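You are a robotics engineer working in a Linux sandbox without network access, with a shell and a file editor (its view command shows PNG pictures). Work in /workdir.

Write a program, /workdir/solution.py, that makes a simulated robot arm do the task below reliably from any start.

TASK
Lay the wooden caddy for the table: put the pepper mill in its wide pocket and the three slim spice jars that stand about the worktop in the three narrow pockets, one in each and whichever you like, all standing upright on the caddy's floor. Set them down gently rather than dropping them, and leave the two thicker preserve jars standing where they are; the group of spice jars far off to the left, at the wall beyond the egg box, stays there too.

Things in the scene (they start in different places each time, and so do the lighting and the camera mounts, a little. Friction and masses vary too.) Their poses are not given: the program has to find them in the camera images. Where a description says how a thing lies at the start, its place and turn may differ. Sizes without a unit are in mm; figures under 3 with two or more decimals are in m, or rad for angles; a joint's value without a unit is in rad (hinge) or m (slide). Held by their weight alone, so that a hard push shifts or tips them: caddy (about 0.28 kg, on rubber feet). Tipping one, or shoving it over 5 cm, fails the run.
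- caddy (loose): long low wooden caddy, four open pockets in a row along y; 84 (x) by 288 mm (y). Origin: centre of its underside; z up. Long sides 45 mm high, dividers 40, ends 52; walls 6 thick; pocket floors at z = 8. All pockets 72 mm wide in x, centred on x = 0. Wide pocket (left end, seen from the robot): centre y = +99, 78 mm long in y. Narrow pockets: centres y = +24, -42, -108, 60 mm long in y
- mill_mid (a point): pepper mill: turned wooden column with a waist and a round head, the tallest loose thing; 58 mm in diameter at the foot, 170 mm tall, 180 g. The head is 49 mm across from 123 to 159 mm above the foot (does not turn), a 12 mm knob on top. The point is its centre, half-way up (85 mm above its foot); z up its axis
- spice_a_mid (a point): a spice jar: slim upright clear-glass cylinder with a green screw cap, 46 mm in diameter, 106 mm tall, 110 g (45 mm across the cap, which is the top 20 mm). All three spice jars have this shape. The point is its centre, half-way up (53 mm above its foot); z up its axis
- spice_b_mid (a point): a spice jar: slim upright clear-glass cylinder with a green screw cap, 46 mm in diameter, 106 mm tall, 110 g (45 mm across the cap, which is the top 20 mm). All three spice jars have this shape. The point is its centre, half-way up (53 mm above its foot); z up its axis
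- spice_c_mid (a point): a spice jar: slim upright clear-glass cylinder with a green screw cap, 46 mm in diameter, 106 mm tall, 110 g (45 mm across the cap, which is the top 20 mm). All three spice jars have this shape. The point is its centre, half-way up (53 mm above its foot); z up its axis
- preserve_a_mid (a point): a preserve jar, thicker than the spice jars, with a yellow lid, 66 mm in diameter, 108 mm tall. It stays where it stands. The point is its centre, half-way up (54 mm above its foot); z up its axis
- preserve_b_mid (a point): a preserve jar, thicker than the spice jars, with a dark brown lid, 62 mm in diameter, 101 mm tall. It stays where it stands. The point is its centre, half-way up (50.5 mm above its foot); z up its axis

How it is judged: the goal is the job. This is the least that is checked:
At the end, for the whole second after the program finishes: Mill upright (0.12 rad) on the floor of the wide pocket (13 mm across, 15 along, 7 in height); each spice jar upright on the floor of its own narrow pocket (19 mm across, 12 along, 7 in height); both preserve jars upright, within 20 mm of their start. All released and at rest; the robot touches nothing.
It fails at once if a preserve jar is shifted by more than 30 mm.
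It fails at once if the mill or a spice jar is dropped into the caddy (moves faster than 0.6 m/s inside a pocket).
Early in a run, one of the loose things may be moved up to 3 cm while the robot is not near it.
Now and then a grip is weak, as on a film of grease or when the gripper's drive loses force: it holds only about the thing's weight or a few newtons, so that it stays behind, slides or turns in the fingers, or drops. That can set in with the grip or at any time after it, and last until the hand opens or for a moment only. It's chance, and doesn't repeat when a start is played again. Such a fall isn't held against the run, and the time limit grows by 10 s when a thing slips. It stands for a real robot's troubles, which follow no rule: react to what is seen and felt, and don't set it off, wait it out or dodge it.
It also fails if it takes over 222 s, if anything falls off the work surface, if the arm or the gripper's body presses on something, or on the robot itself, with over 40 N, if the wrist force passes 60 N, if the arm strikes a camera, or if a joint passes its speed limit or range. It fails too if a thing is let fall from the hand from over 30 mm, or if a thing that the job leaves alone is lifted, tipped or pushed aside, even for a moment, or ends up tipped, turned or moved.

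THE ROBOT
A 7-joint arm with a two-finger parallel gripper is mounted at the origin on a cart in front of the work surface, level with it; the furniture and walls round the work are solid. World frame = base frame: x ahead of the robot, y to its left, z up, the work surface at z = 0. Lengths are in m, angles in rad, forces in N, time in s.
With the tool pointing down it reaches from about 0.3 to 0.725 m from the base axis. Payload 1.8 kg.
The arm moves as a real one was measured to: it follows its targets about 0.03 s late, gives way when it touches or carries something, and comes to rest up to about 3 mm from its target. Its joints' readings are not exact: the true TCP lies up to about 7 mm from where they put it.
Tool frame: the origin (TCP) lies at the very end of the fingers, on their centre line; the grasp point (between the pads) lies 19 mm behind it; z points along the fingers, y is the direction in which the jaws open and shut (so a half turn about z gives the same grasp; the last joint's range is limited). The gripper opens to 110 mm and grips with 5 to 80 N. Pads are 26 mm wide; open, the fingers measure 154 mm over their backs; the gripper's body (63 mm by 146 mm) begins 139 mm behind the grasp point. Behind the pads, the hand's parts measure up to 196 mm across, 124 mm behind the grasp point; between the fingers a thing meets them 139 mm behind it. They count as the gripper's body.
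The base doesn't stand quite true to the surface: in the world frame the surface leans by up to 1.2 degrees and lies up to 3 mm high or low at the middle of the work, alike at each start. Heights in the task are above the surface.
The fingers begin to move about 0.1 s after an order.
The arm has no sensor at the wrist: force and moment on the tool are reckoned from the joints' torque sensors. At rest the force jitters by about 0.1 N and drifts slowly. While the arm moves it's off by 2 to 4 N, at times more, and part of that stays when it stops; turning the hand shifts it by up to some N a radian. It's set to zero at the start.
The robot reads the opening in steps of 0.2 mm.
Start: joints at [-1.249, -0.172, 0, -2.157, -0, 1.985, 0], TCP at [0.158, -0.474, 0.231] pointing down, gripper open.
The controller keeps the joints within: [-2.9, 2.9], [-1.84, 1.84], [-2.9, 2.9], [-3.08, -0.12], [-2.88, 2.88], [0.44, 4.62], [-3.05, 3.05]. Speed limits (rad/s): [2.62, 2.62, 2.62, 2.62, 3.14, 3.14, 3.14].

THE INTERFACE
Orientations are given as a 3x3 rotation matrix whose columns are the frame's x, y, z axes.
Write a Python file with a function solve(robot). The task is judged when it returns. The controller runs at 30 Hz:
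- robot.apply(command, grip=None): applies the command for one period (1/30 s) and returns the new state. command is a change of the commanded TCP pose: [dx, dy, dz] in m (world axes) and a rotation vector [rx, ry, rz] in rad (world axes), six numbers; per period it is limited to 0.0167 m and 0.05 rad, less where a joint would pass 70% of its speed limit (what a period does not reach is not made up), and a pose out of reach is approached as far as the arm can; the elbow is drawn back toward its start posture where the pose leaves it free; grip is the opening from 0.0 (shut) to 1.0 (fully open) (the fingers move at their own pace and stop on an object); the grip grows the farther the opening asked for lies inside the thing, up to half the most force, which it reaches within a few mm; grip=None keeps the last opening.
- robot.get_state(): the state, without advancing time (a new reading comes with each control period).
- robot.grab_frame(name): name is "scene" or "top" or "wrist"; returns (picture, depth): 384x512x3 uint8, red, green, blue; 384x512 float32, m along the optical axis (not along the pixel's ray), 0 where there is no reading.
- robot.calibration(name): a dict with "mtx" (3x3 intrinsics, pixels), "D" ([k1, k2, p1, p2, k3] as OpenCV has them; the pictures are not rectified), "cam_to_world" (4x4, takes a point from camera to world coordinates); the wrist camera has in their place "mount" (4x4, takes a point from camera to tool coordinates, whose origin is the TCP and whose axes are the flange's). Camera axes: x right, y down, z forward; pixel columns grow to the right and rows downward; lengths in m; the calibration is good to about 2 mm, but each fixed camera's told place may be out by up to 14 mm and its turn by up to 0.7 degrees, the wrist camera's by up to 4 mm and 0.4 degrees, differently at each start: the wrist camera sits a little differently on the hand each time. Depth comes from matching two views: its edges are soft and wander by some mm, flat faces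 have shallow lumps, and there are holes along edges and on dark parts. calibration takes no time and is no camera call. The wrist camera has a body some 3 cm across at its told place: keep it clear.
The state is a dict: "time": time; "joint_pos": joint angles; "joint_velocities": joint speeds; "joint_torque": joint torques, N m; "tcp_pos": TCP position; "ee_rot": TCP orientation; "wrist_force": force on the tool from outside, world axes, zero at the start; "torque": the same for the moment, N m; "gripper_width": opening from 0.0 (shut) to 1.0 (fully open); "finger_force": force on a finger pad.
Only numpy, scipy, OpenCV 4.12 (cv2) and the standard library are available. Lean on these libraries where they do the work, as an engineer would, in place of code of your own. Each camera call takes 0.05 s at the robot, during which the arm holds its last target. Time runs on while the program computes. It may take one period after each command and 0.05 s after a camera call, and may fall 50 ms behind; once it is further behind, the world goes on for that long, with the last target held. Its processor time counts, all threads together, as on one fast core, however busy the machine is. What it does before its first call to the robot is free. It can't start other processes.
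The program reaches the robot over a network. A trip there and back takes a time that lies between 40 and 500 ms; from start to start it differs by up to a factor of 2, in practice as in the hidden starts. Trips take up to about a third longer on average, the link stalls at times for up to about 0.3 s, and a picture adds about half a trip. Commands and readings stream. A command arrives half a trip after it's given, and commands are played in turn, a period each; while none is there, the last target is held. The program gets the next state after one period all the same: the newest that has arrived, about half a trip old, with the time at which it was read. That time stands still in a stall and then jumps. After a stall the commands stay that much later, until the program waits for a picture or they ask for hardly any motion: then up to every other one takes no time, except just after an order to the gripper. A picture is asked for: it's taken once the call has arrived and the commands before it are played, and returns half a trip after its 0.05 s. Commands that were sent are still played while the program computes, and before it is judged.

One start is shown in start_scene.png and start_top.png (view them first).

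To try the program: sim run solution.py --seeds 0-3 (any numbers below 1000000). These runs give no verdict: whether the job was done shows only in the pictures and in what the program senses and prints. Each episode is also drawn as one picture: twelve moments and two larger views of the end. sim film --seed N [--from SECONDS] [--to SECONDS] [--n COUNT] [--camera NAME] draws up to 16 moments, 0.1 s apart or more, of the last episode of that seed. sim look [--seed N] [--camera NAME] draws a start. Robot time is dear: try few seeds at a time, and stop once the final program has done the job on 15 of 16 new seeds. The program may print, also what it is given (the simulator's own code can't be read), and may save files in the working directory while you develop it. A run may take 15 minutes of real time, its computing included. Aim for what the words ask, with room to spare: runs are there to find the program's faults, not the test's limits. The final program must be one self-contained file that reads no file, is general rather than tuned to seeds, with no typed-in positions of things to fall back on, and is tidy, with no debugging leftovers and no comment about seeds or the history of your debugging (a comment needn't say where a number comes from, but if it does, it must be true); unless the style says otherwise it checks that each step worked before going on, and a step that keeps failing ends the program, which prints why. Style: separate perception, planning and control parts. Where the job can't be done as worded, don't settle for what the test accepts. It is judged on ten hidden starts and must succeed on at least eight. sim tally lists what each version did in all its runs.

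View /workdir/start_scene.png

View /workdir/start_top.png

```bash
cd /workdir; ls -la; sim --help; sim run --help; sim look --help; sim film --help; python3 -V; nproc
```

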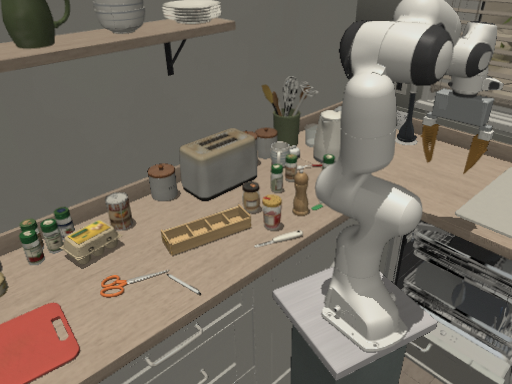

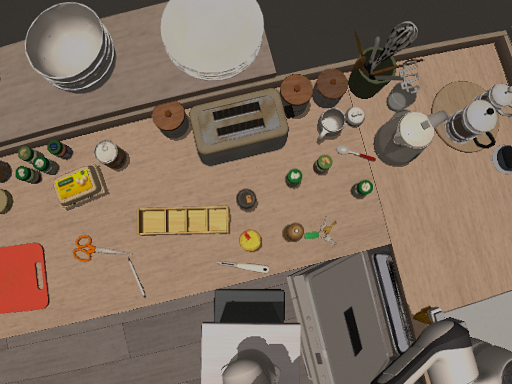

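```text
total 572
drwxr-xr-x  3 agent agent   4096 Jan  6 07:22 .
drwxr-xr-x 23 root  root    4096 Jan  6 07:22 ..
drwxr-xr-x  2 agent agent   4096 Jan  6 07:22 pics
-rw-r--r--  1 agent agent 266350 Jan  1  1970 start_scene.png
-rw-r--r--  1 agent agent 300545 Jan  1  1970 start_top.png
usage: sim [-h] {run,look,film,tally} ...

positional arguments:
  {run,look,film,tally}

options:
  -h, --help            show this help message and exit
usage: sim run [-h] [--seeds SEEDS] [--film] program

positional arguments:
  program

options:
  -h, --help     show this help message and exit
  --seeds SEEDS
  --film
usage: sim look [-h] [--seed SEED] [--camera CAMERA]

options:
  -h, --help       show this help message and exit
  --seed SEED
  --camera CAMERA
usage: sim film [-h] [--seed SEED] [--from START] [--to STOP] [--n N]
                [--camera CAMERA]

options:
  -h, --help       show this help message and exit
  --seed SEED
  --from START
  --to STOP
  --n N
  --camera CAMERA
Python 3.13.15
4
```

```bash
cd /workdir; for s in 1 2 3 4 5 6; do sim look --seed $s --camera top; done; sim look --seed 1; sim look --seed 1 --camera wrist; ls pics; sim tally; python3 -c "import cv2,scipy,numpy;print(cv2.__version__,scipy.__version__,numpy.__version__)"; python3 -c "import matplotlib"
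```

```text
picture: /workdir/pics/look_1.png
picture: /workdir/pics/look_2.png
picture: /workdir/pics/look_3.png
picture: /workdir/pics/look_4.png
picture: /workdir/pics/look_5.png
picture: /workdir/pics/look_6.png
picture: /workdir/pics/look_7.png
picture: /workdir/pics/look_8.png
look_1.png
look_2.png
look_3.png
look_4.png
look_5.png
look_6.png
look_7.png
look_8.png
no runs yet
4.12.0 1.16.1 2.3.5
Traceback (most recent call last):
  File "<string>", line 1, in <module>
    import matplotlib
ModuleNotFoundError: No module named 'matplotlib'
```

```bash
cd /workdir; python3 -c "
import cv2,numpy as np
ims=[cv2.imread(f'pics/look_{i}.png') for i in range(1,9)]
print([i.shape for i in ims])
cv2.imwrite('m.png',np.vstack([np.hstack(ims[i:i+2]) for i in (0,2,4,6)]))
"
```

View /workdir/m.png

```text
[(384, 512, 3), (384, 512, 3), (384, 512, 3), (384, 512, 3), (384, 512, 3), (384, 512, 3), (384, 512, 3), (384, 512, 3)]
```

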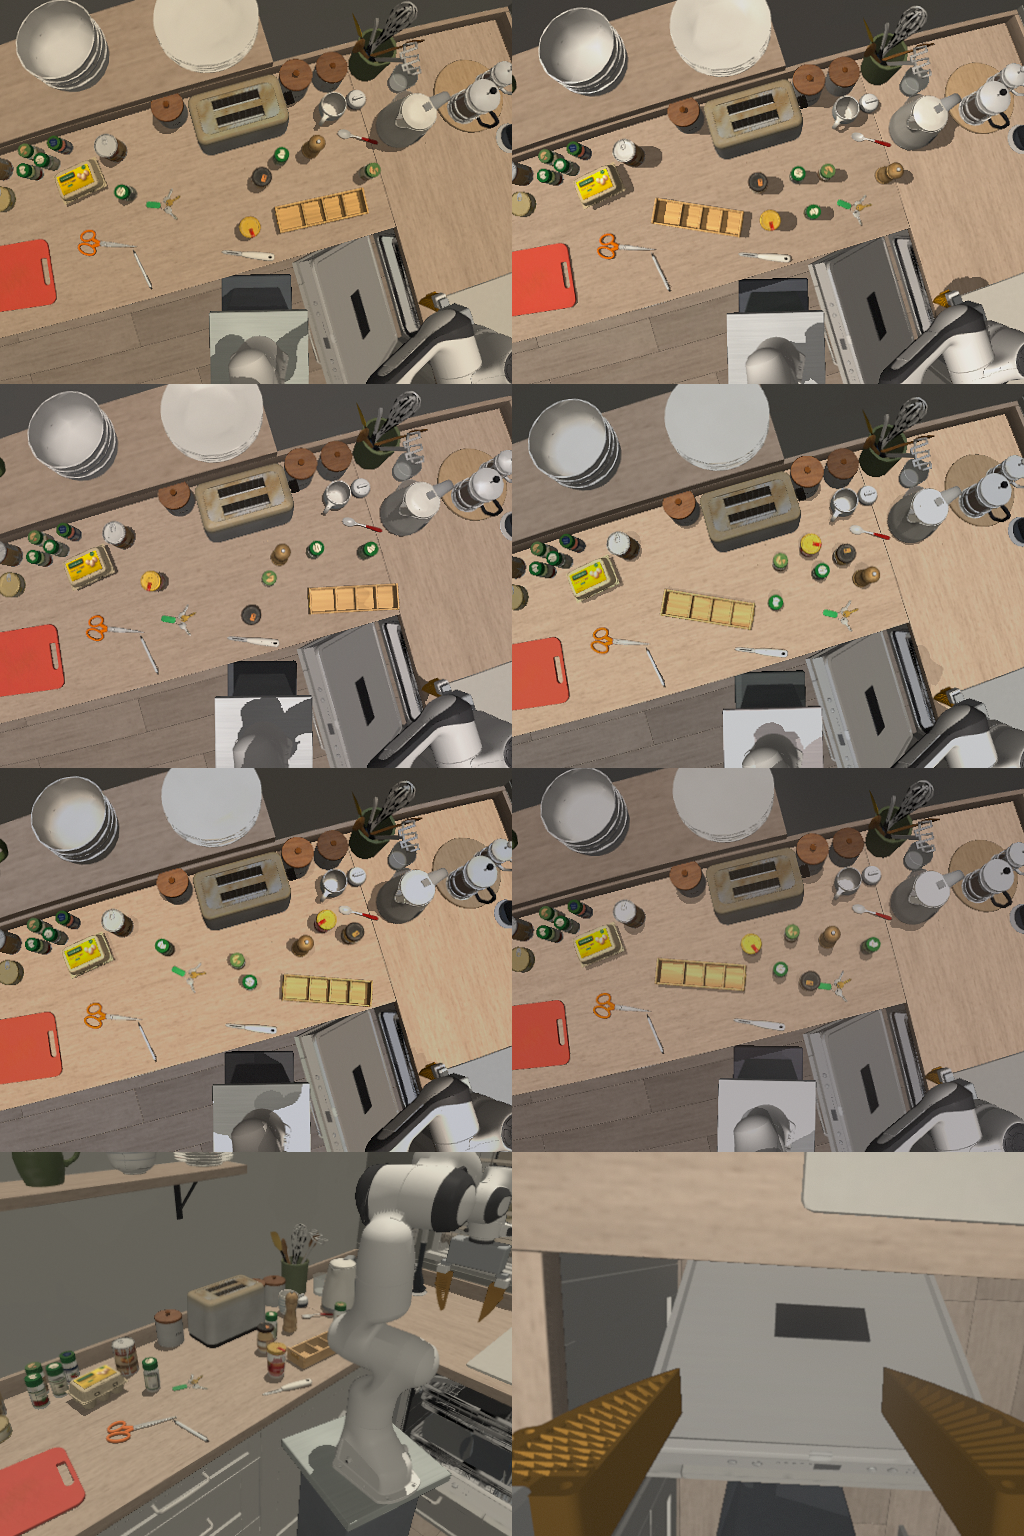

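```bash
cd /workdir; mkdir -p data; cat > probe0.py <<'E'
import numpy as np, pickle, time
def solve(robot):
    out={}
    s=robot.get_state(); print(s)
    for n in ("top","scene","wrist"):
        t=robot.get_state()["time"]
        out[n]=robot.grab_frame(n); out[n+"_cal"]=robot.calibration(n)
        print(n,out[n+"_cal"], t, robot.get_state()["time"])
    out["state"]=s
    pickle.dump(out,open("/workdir/data/p0.pkl","wb"))
E
sim run probe0.py --seeds 4; ls data pics
```

```text
seed 4: ran (3.73 s)
  peaks (forces smoothed over 0.04 s; joint_speed as a share of its limit): {'wrist_N': 0.05, 'joint_speed': 0.0}
  printed:
    {'time': 0.0, 'joint_pos': array([-1.24899947e+00, -1.72427782e-01,  2.38924746e-05, -2.15894329e+00,
           -1.46848754e-05,  1.98447989e+00, -2.62282011e-06]), 'joint_velocities': array([-0.00037456, -0.00049602, -0.00091637,  0.00058976,  0.00041452,
           -0.00018952, -0.00060893]), 'joint_torque': array([-9.24102230e-03, -2.71519923e+01, -1.52469248e-01,  2.60418204e+01,
            7.23164883e-01,  2.99960765e+00, -7.91861192e-02]), 'tcp_pos': array([ 0.15781389, -0.47334595,  0.23038611]), 'ee_rot': array([[ 3.16301448e-01, -9.48658504e-01, -6.60497411e-04],
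           [-9.48656550e-01, -3.16302137e-01,  1.92555895e-03],
           [-2.03561462e-03,  1.75281110e-05, -9.99997928e-01]]), 'wrist_force': array([0., 0., 0.]), 'torque': array([ 0.01104284, -0.00793143,  0.01185875]), 'finger_force': 0.0, 'gripper_width': 1.0004524886877828}
    top {'mtx': array([[428.41076598,   0.        , 255.76595491],
           [  0.        , 428.41076598, 193.94976977],
           [  0.        ,   0.        ,   1.        ]]), 'D': array([-0.13723554,  0.        ,  0.        ,  0.        ,  0.        ]), 'cam_to_world': array([[-0.03810327, -0.99526992,  0.08936397,  0.43465954],
           [-0.99927246,  0.03809763, -0.00176944,  0.00821946],
           [-0.00164348, -0.08936638, -0.99599746,  1.37357217],
           [ 0.        ,  0.        ,  0.        ,  1.        ]])} 0.0 0.55
    scene {'mtx': array([[429.55098647,   0.        , 256.78488508],
           [  0.        , 429.55098647, 184.945797  ],
           [  0.        ,   0.        ,   1.        ]]), 'D': array([0.03800264, 0.        , 0.        , 0.        , 0.        ]), 'cam_to_world': array([[-0.4634882 , -0.46677106,  0.7531955 , -0.60829187],
           [-0.88609348,  0.24018945, -0.39641817,  0.61943037],
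           [ 0.00412692, -0.85113677, -0.52492777,  0.8726607 ],
           [ 0.        ,  0.        ,  0.        ,  1.        ]])} 0.55 1.3667
    wrist {'mtx': array([[421.34759487,   0.        , 264.59639725],
           [  0.        , 421.34759487, 193.43998484],
           [  0.        ,   0.        ,   1.        ]]), 'D': array([-0.00679013,  0.        ,  0.        ,  0.        ,  0.        ]), 'mount': array([[ 4.27892083e-04, -9.75425892e-01, -2.20327363e-01,
             7.36340675e-02],
           [ 9.99999284e-01,  1.71238439e-04,  1.18397173e-03,
            -5.52684860e-03],
           [-1.11714817e-03, -2.20327712e-01,  9.75425267e-01,
            -2.21781153e-01],
           [ 0.00000000e+00,  0.00000000e+00,  0.00000000e+00,
             1.00000000e+00]])} 1.3667 2.175
1 run
data:
p0.pkl

pics:
look_1.png
look_2.png
look_3.png
look_4.png
look_5.png
look_6.png
look_7.png
look_8.png
```

```bash
cd /workdir; cat > viz.py <<'E'
import numpy as np, cv2, pickle
def cloud(depth,cal,T):
    v,u=np.mgrid[:384,:512]
    n=cv2.undistortPoints(np.stack([u,v],-1).reshape(-1,1,2).astype(np.float32),cal["mtx"],cal["D"]).reshape(384,512,2)
    P=np.dstack([n*depth[...,None],depth])
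    return P@T[:3,:3].T+T[:3,3]
def hm(z,ok,lo=-0.02,hi=0.2):
    im=cv2.applyColorMap((np.clip((z-lo)/(hi-lo),0,1)*255).astype(np.uint8),cv2.COLORMAP_TURBO); im[~ok]=0; return im
E
python3 -c "
from viz import *
o=pickle.load(open('data/p0.pkl','rb'))
rows=[]
for n in ('top','scene'):
    im,d=o[n];P=cloud(d,o[n+'_cal'],o[n+'_cal']['cam_to_world'])
    a=np.hstack([im[90:260,120:420,::-1],hm(P[...,2],d>0)[90:260,120:420]])
    rows.append(cv2.resize(a,None,fx=3,fy=3,interpolation=cv2.INTER_NEAREST))
cv2.imwrite('m.png',np.vstack(rows))
# ortho map
G=np.full((500,700),-1.)
for n in ('top','scene'):
    im,d=o[n];P=cloud(d,o[n+'_cal'],o[n+'_cal']['cam_to_world'])[d>0]
    i=((1.2-P[:,0])/0.004).astype(int);j=((1.0-P[:,1])/0.004).astype(int);k=(i>=0)&(i<500)&(j>=0)&(j<700)
    np.maximum.at(G,(i[k],j[k]),P[k,2])
g=hm(G,G>-1,-0.05,0.7)
g=cv2.resize(g,None,fx=2,fy=2,interpolation=0)
for x in np.arange(-0.4,1.2,0.2): cv2.line(g,(0,int((1.2-x)/0.002)),(1400,int((1.2-x)/0.002)),(255,255,255));cv2.putText(g,'%.1f'%x,(0,int((1.2-x)/0.002)),0,0.5,(255,255,255))
for y in np.arange(-1,1,0.2): cv2.line(g,(int((1-y)/0.002),0),(int((1-y)/0.002),1000),(255,255,255));cv2.putText(g,'%.1f'%y,(int((1-y)/0.002),15),0,0.5,(255,255,255))
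cv2.imwrite('m2.png',g[:800,:1100])
"
```

View /workdir/m.png

View /workdir/m2.png

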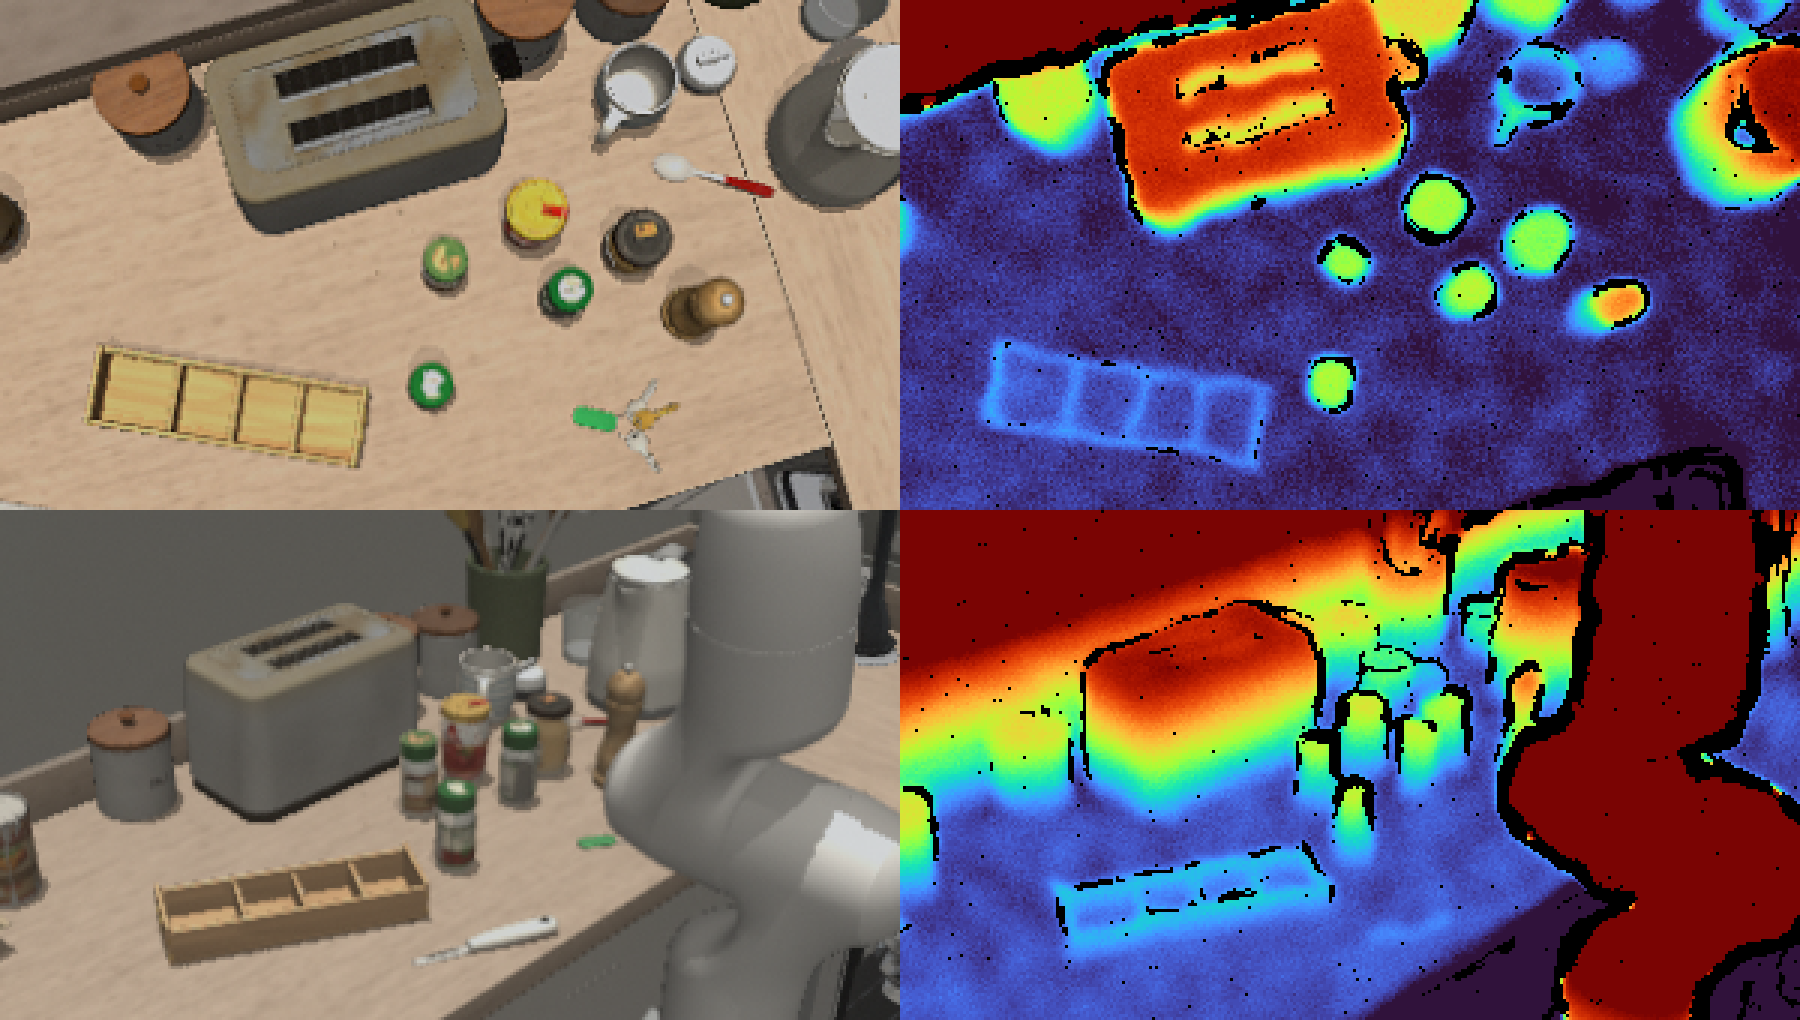

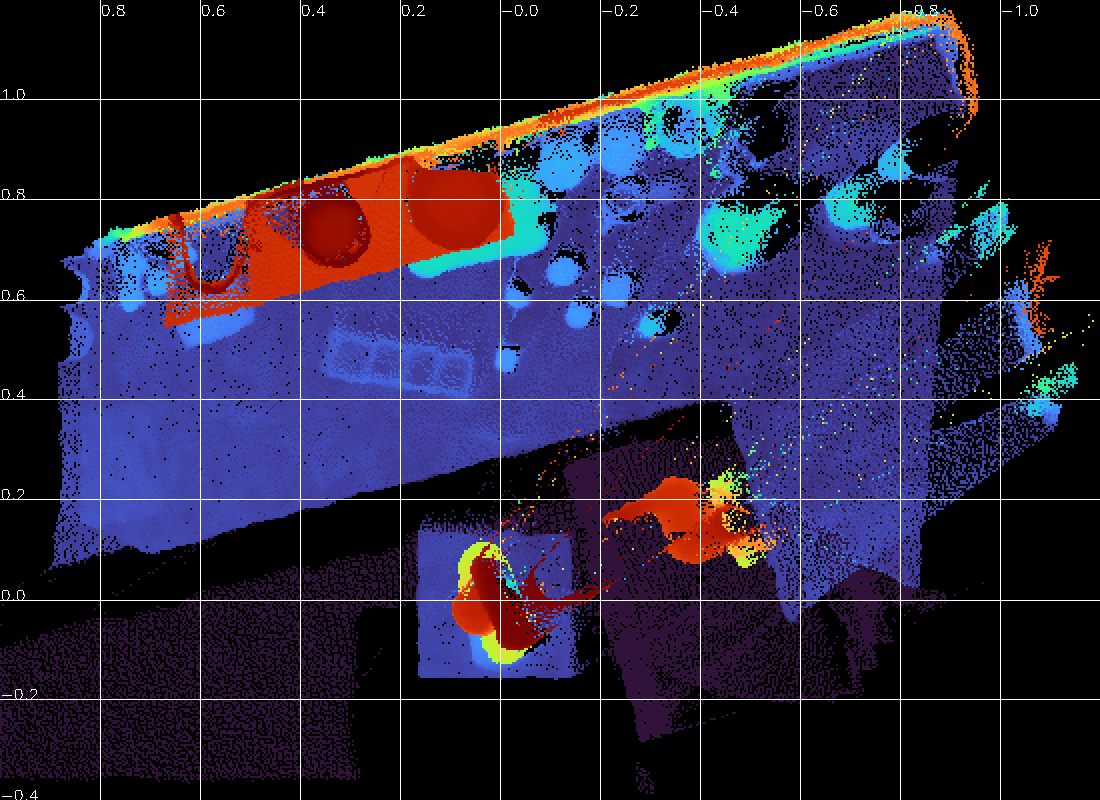

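```bash
cd /workdir; cat > fk.py <<'E'
import numpy as np
DH=[(0,.333,0),(0,0,-np.pi/2),(0,.316,np.pi/2),(.0825,0,np.pi/2),(-.0825,.384,-np.pi/2),(0,0,np.pi/2),(.088,0,np.pi/2)]
def fk(q):
    T=np.eye(4);o=[]
    for (a,d,al),t in zip(DH,q):
        ca,sa,c,s=np.cos(al),np.sin(al),np.cos(t),np.sin(t)
        T=T@np.array([[c,-s,0,a],[s*ca,c*ca,-sa,-d*sa],[s*sa,c*sa,ca,d*ca],[0,0,0,1]]);o.append(T)
    return o
E
python3 -c "
from viz import *;from fk import *
np.set_printoptions(precision=4,suppress=True)
o=pickle.load(open('data/p0.pkl','rb'));s=o['state']
F=fk(s['joint_pos']);T=np.eye(4);T[:3,:3]=s['ee_rot'];T[:3,3]=s['tcp_pos']
print(np.linalg.inv(F[-1])@T); print([f[:3,3] for f in F])
for n in ('top','scene'):
  im,d=o[n];P=cloud(d,o[n+'_cal'],o[n+'_cal']['cam_to_world'])[d>0]
  for y in (-.1,0,.1,.2,.3,.4,.5,.6):
    k=(abs(P[:,1]-y)<.01)&(P[:,2]>.35)&(P[:,0]>.4)&(P[:,0]<.8)
    if k.sum(): 
      Q=P[k];x=np.percentile(Q[:,0],1);print(n,y,x,np.percentile(Q[Q[:,0]<x+.02,2],[2,50,98]),Q[:,2].min())
im,d=o['wrist'];P=cloud(d,o['wrist_cal'],o['wrist_cal']['mount'])
a=np.hstack([im[...,::-1],hm(P[...,2],d>0,-.15,.05)]);cv2.imwrite('m.png',cv2.resize(a,None,fx=1.8,fy=1.8))
Q=P[(d>0)&(P[...,2]<0.02)]
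for z in np.arange(-.13,.01,.01):
  for sg in (1,-1):
    k=(abs(Q[:,2]-z)<.002)&(Q[:,1]*sg>0)
    if k.sum(): print(round(z,2),np.percentile(Q[k,0],[2,98]),np.percentile(Q[k,1],[2,98]))
"
```

View /workdir/m.png

```text
[[ 1.      0.     -0.      0.    ]
 [-0.      1.     -0.     -0.    ]
 [ 0.      0.      1.      0.3483]
 [ 0.      0.      0.      1.    ]]
[array([0.   , 0.   , 0.333]), array([0.   , 0.   , 0.333]), array([-0.0171,  0.0514,  0.6443]), array([ 0.0086, -0.0257,  0.6585]), array([ 0.1302, -0.3905,  0.5789]), array([ 0.1302, -0.3905,  0.5789]), array([ 0.158 , -0.474 ,  0.5787])]
top 0 0.721322098423871 [0.5528 0.6014 0.605 ] 0.3608237773084306
top 0.1 0.6961581931010852 [0.5733 0.6312 0.6582] 0.37383424565307033
top 0.2 0.6688760072544307 [0.5905 0.6036 0.6068] 0.4030345037816079
top 0.3 0.6423497520872886 [0.5709 0.604  0.6077] 0.36310203639896166
top 0.4 0.6171953401217083 [0.555  0.6064 0.6096] 0.5395559757132854
top 0.5 0.5942534978512061 [0.5702 0.6049 0.609 ] 0.566680915489852
scene 0 0.7256121369037313 [0.5909 0.6048 0.6122] 0.5831692983698529
scene 0.1 0.7028105439309897 [0.5917 0.6026 0.6295] 0.5901280585532647
scene 0.2 0.6692760533767192 [0.5947 0.6081 0.6157] 0.5859023983901683
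scene 0.3 0.6419606837391437 [0.5925 0.6074 0.6165] 0.5877783120693073
scene 0.4 0.6165442659561529 [0.597  0.6086 0.6157] 0.5436765448573371
scene 0.5 0.5895201070009578 [0.5964 0.6105 0.6186] 0.35056393354738646
scene 0.6 0.5667677491201182 [0.5932 0.6114 0.6222] 0.350532418735493
-0.13 [0.0042 0.0064] [0.0356 0.0561]
-0.13 [0.004  0.0162] [-0.0702 -0.0662]
-0.12 [-0.0016  0.0147] [0.0549 0.0615]
-0.12 [-0.0025  0.0153] [-0.0726 -0.0551]
-0.11 [-0.0084  0.0146] [0.0548 0.0653]
-0.11 [-0.0087  0.0145] [-0.0815 -0.0546]
-0.1 [-0.0108  0.0147] [0.0546 0.0712]
-0.1 [-0.0095  0.0144] [-0.0879 -0.0546]
-0.09 [-0.0106  0.0151] [0.0549 0.077 ]
-0.09 [-0.0102  0.0145] [-0.089  -0.0546]
-0.08 [-0.0116  0.0149] [0.0551 0.0827]
-0.08 [-0.0117  0.0142] [-0.0931 -0.0544]
-0.07 [-0.0151  0.0147] [0.0544 0.0859]
-0.07 [-0.0129  0.014 ] [-0.0904 -0.0544]
-0.06 [-0.0149  0.0144] [0.055  0.0858]
-0.06 [-0.0148  0.0144] [-0.0872 -0.0543]
-0.05 [-0.0131  0.0143] [0.0546 0.0845]
-0.05 [-0.0126  0.0146] [-0.089  -0.0541]
-0.04 [-0.011   0.0141] [0.0547 0.091 ]
-0.04 [-0.0187  0.014 ] [-0.0938 -0.0544]
-0.03 [-0.0219  0.0143] [0.0546 0.0857]
-0.03 [-0.0204  0.0141] [-0.0847 -0.0538]
-0.02 [-0.013   0.0138] [0.054 0.095]
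-0.02 [-0.0183  0.0142] [-0.0741 -0.054 ]
-0.01 [-0.0148  0.0141] [0.0543 0.1134]
-0.01 [-0.014   0.0145] [-0.0725 -0.0544]
-0.0 [-0.0914  0.0136] [0.0555 0.1094]
-0.0 [-0.0335  0.0132] [-0.0739 -0.0553]
0.01 [-0.0941  0.0112] [0.0582 0.118 ]
0.01 [-0.0601  0.0111] [-0.0923 -0.0566]
```

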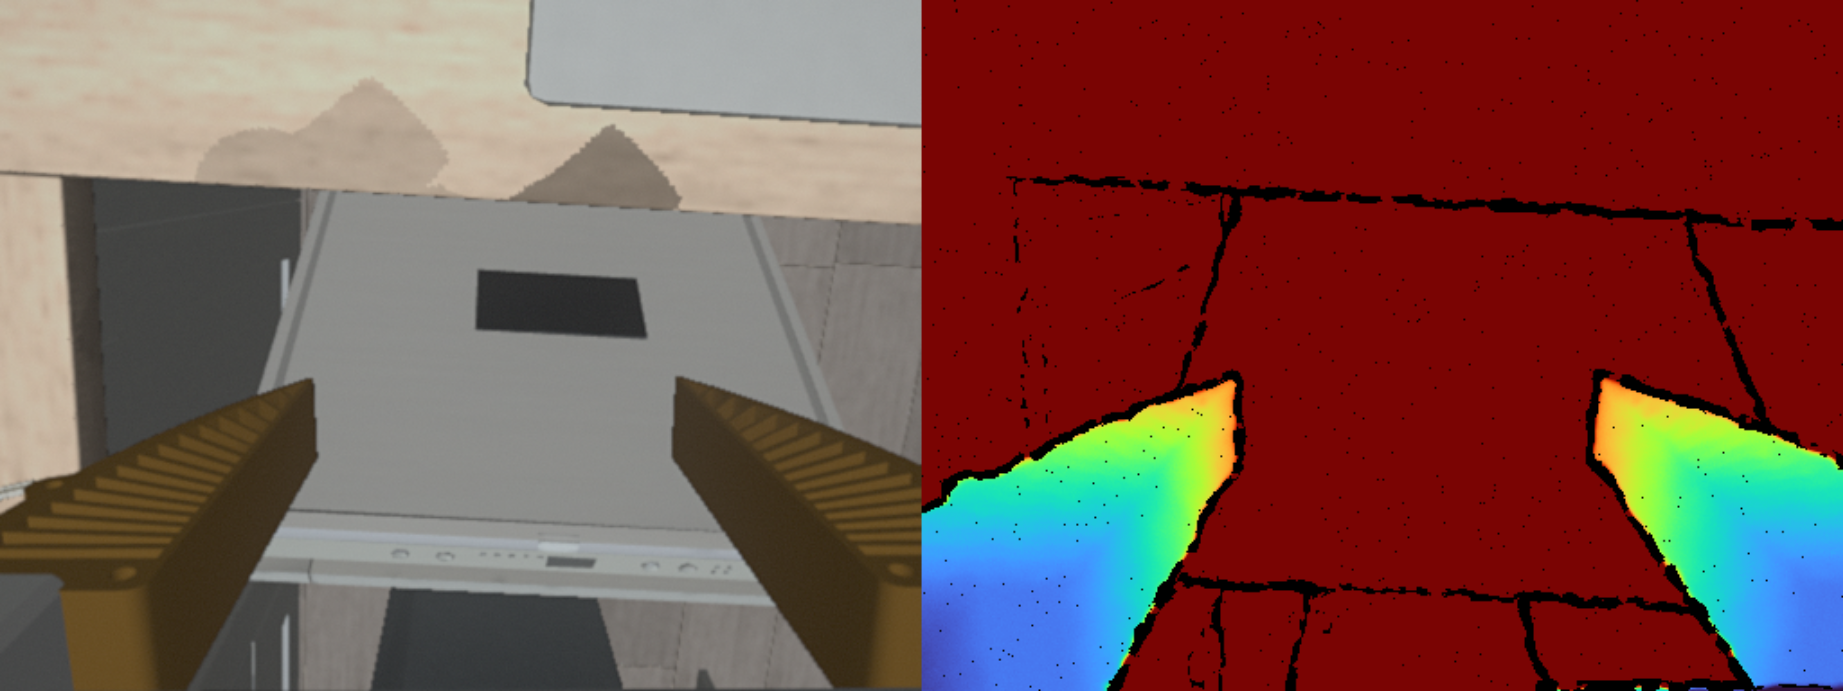

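```bash
cd /workdir; cat > probe1.py <<'E'
import numpy as np, pickle, cv2
from scipy.spatial.transform import Rotation as Ro
def down(a): return np.array([[np.cos(a),np.sin(a),0],[np.sin(a),-np.cos(a),0],[0,0,-1.]])
def solve(robot):
    out={"frames":[],"log":[]}
    s=robot.get_state(); C={"p":s["tcp_pos"].copy(),"R":s["ee_rot"].copy(),"tag":""}
    cal={n:robot.calibration(n) for n in("top","scene","wrist")}; out["cal"]=cal
    def step(p,R,g=None):
        s=robot.apply(np.r_[p-C["p"],Ro.from_matrix(R@C["R"].T).as_rotvec()],g);C["p"]=p.copy();C["R"]=R
        out["log"].append((C["tag"],p.copy(),R,s));return s
    def wait(t,g=None):
        for _ in range(int(t*30)): step(C["p"],C["R"],g)
    def move(p,R=None,v=.25,g=None):
        p=np.array(p,float);p0,R0=C["p"].copy(),C["R"];R=R0 if R is None else R
        w=Ro.from_matrix(R@R0.T).as_rotvec();n=int(max(np.linalg.norm(p-p0)/v,np.linalg.norm(w)/1.,.4)*1.57*30)
        for i in range(1,n+1):
            f=.5-.5*np.cos(np.pi*i/n);step(p0+f*(p-p0),Ro.from_rotvec(f*w).as_matrix()@R0,g)
    def shot(tag,n="wrist"):
        wait(.3);f=robot.grab_frame(n);wait(.07);s=robot.get_state();out["frames"].append((tag,n,f,s));return f,s
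    v,u=np.mgrid[:384,:512];c=cal["wrist"]
    N=cv2.undistortPoints(np.stack([u,v],-1).reshape(-1,1,2).astype(np.float32),c["mtx"],c["D"]).reshape(384,512,2)
    def find(tag,xy,h):
        (im,d),s=shot(tag);P=np.dstack([N*d[...,None],d])[d>0]@c["mount"][:3,:3].T+c["mount"][:3,3];P=P@s["ee_rot"].T+s["tcp_pos"]
        r=np.linalg.norm(P[:,:2]-xy,axis=1);z0=np.median(P[(r<.15)&(P[:,2]<.02),2])
        Q=P[(r<.05)&(abs(P[:,2]-z0-h)<.012)];print(tag,Q.mean(0),z0,len(Q));return Q.mean(0)[:2],z0
    shot("top","top");shot("scene","scene")
    move([.42,-.25,.30],down(-.4));shot("sv0")
    move([.45,0,.30],down(0));shot("sv1")
    move([.45,.2,.25],down(0));shot("sv2")
    move([.46,.2,.16],down(np.pi/2));shot("cad90")
    move([.46,.2,.16],down(0));shot("cad0")
    move([.46,.2,.16],down(-np.pi/2));shot("cad-90")
    for name,xy,h,zg,yaw in (("jar",[.478,-.012],.106,.062,-np.pi/2),("mill",[.545,-.30],.16,.118,-np.pi/2)):
        move([*C["p"][:2],.22]);move([*xy,.22],down(yaw));move([*xy,h+.05]);xy,z0=find(name+"_h",np.array(xy),h)
        move([*xy,h+.025],g=.75);xy,z0=find(name+"_h2",xy,h)
        C["tag"]=name+"_desc";move([*xy,zg+z0],v=.1);shot(name+"_around")
        C["tag"]=name+"_close";wait(1.5,0.);shot(name+"_closed")
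        C["tag"]=name+"_lift";move([*xy,zg+z0+.05],v=.1);wait(.6);shot(name+"_held")
        C["tag"]=name+"_down";move([*xy,zg+z0+.012],v=.06);wait(.5)
        C["tag"]=name+"_touch"
        for i in range(51): step(C["p"]-[0,0,.01/30],C["R"])
        wait(.8);C["tag"]=name+"_relax";move([*xy,zg+z0]);wait(.5);C["tag"]=name+"_open";wait(1.,.75)
        C["tag"]="";move([*xy,h+.05],v=.15,g=.75);shot(name+"_after");wait(.1,1.)
    pickle.dump(out,open("/workdir/data/p1.pkl","wb"))
E
sim run probe1.py --seeds 4; ls pics
```

```text
seed 4: ran (66.61 s)
  peaks (forces smoothed over 0.04 s; joint_speed as a share of its limit): {'wrist_N': 8.69, 'joint_speed': 0.32}
  printed:
    jar_h [ 0.49306237 -0.02190732  0.10452672] -0.0007911160347289503 3282
    jar_h2 [ 0.49325055 -0.02265335  0.10438794] -0.0010570722653401865 3989
    mill_h [ 0.56367686 -0.31099473  0.15426268] -0.002348371195658866 2790
    mill_h2 [ 0.56415817 -0.3114626   0.15412362] -0.0024172468659344054 3307
seed 4 drawn, picture: /workdir/pics/film_2_4.png
1 run
film_2_4.png
look_1.png
look_2.png
look_3.png
look_4.png
look_5.png
look_6.png
look_7.png
look_8.png
```

```bash
cd /workdir; cat >> viz.py <<'E'
def pose(s):
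    T=np.eye(4);T[:3,:3]=s['ee_rot'];T[:3,3]=s['tcp_pos'];return T
E
python3 -c "
from viz import *
np.set_printoptions(precision=4,suppress=True,linewidth=200)
o=pickle.load(open('data/p1.pkl','rb'));c=o['cal']['wrist']
T=[]
for tag,n,(im,d),s in o['frames'][2:]:
    P=cloud(d,c,pose(s)@c['mount']);a=np.hstack([im[...,::-1],hm(P[...,2],d>0)]);cv2.putText(a,tag,(5,20),0,.7,(0,0,255),2);T.append(a)
    print(tag,s['time'],s['joint_pos'],s['gripper_width']*110,s['finger_force'],s['wrist_force'])
cv2.imwrite('m.png',np.vstack([np.hstack(T[i:i+2]) for i in (0,2,4)]))
cv2.imwrite('m2.png',np.vstack([np.hstack([T[i],T[i+6]]) for i in (6,8,10)]))
"
```

View /workdir/m.png

View /workdir/m2.png

View /workdir/pics/film_2_4.png

```text
sv0 5.6667 [-0.7609 -0.2378  0.1994 -2.0443  0.0503  1.8144 -0.1808] 110.0497737556561 0.0 [ 2.4157  0.2755 -0.0445]
sv1 8.425 [-0.3083 -0.3678  0.2612 -2.1601  0.0973  1.8032 -0.0878] 110.0497737556561 0.0 [ 3.3735  0.8724 -0.0774]
sv2 10.875 [ 0.0498 -0.2236  0.3391 -2.1473  0.0806  1.9367  0.3509] 110.0497737556561 0.0 [ 2.3758  0.2634 -0.2147]
cad90 14.4917 [ 0.3385 -0.1064  0.0669 -2.2714  0.0117  2.1635 -1.1718] 110.0497737556561 0.0 [5.0621 2.5556 0.3087]
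cad0 18.1 [ 0.3349 -0.1064  0.0714 -2.2718  0.0116  2.1653  0.3975] 110.0497737556561 0.0 [3.9119 0.3101 0.493 ]
cad-90 21.725 [ 0.3345 -0.1064  0.0724 -2.2718  0.0098  2.1655  1.9699] 110.0497737556561 0.0 [-0.5304  1.6232  0.8627]
jar_h 25.4583 [ 0.104  -0.1686 -0.1263 -2.3523 -0.0317  2.188   1.5689] 110.0497737556561 0.0 [ 0.3165  1.342  -0.0627]
jar_h2 27.2417 [ 0.057  -0.0885 -0.1008 -2.3346 -0.0178  2.2479  1.5388] 82.45520361990951 0.0 [-0.0354  2.2597  0.6452]
jar_around 29.5 [ 0.0162  0.032  -0.0626 -2.3971 -0.0046  2.4285  1.5281] 82.45520361990951 0.0 [ 0.0023  1.4207 -0.0456]
jar_closed 32.175 [-0.0129  0.0319 -0.0337 -2.397  -0.0046  2.4287  1.5281] 42.2131221719457 39.988996750544175 [ 0.2387  1.3954 -1.118 ]
jar_held 34.7333 [-0.0264 -0.0581 -0.0198 -2.3572 -0.0046  2.3013  1.5281] 42.2131221719457 39.9884947125247 [ 0.8796  0.8046 -1.2907]
jar_after 42.95 [-0.0408 -0.1223 -0.0053 -2.3018 -0.0046  2.182   1.528 ] 82.45520361990951 0.0 [1.34   0.6197 0.1749]
mill_h 47.2083 [-0.3921  0.2144 -0.1223 -1.7383  0.029   1.9507  1.0463] 110.0497737556561 0.0 [0.7468 0.8748 0.3754]
mill_h2 48.9917 [-0.4311  0.2974 -0.0832 -1.6863  0.0274  1.9843  1.0471] 82.45520361990951 0.0 [1.2467 1.4173 0.4455]
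mill_around 51.2333 [-0.4631  0.3599 -0.0466 -1.7764  0.0202  2.1356  1.0512] 82.45520361990951 0.0 [ 1.6775  1.3754 -0.5588]
mill_closed 53.9167 [-0.4834  0.3597 -0.024  -1.7764  0.0108  2.1362  1.0571] 44.67692307692308 39.91338818693748 [0.5019 0.8655 0.4227]
mill_held 56.4667 [-0.492   0.3126 -0.0145 -1.7155  0.0058  2.0298  1.0603] 44.67692307692308 39.88979698768162 [ 0.6526  0.8113 -3.0002]
mill_after 64.6917 [-0.4999  0.2838 -0.0056 -1.6388  0.0025  1.925   1.0624] 82.45520361990951 0.0 [ 0.9536  0.8094 -0.3112]
```

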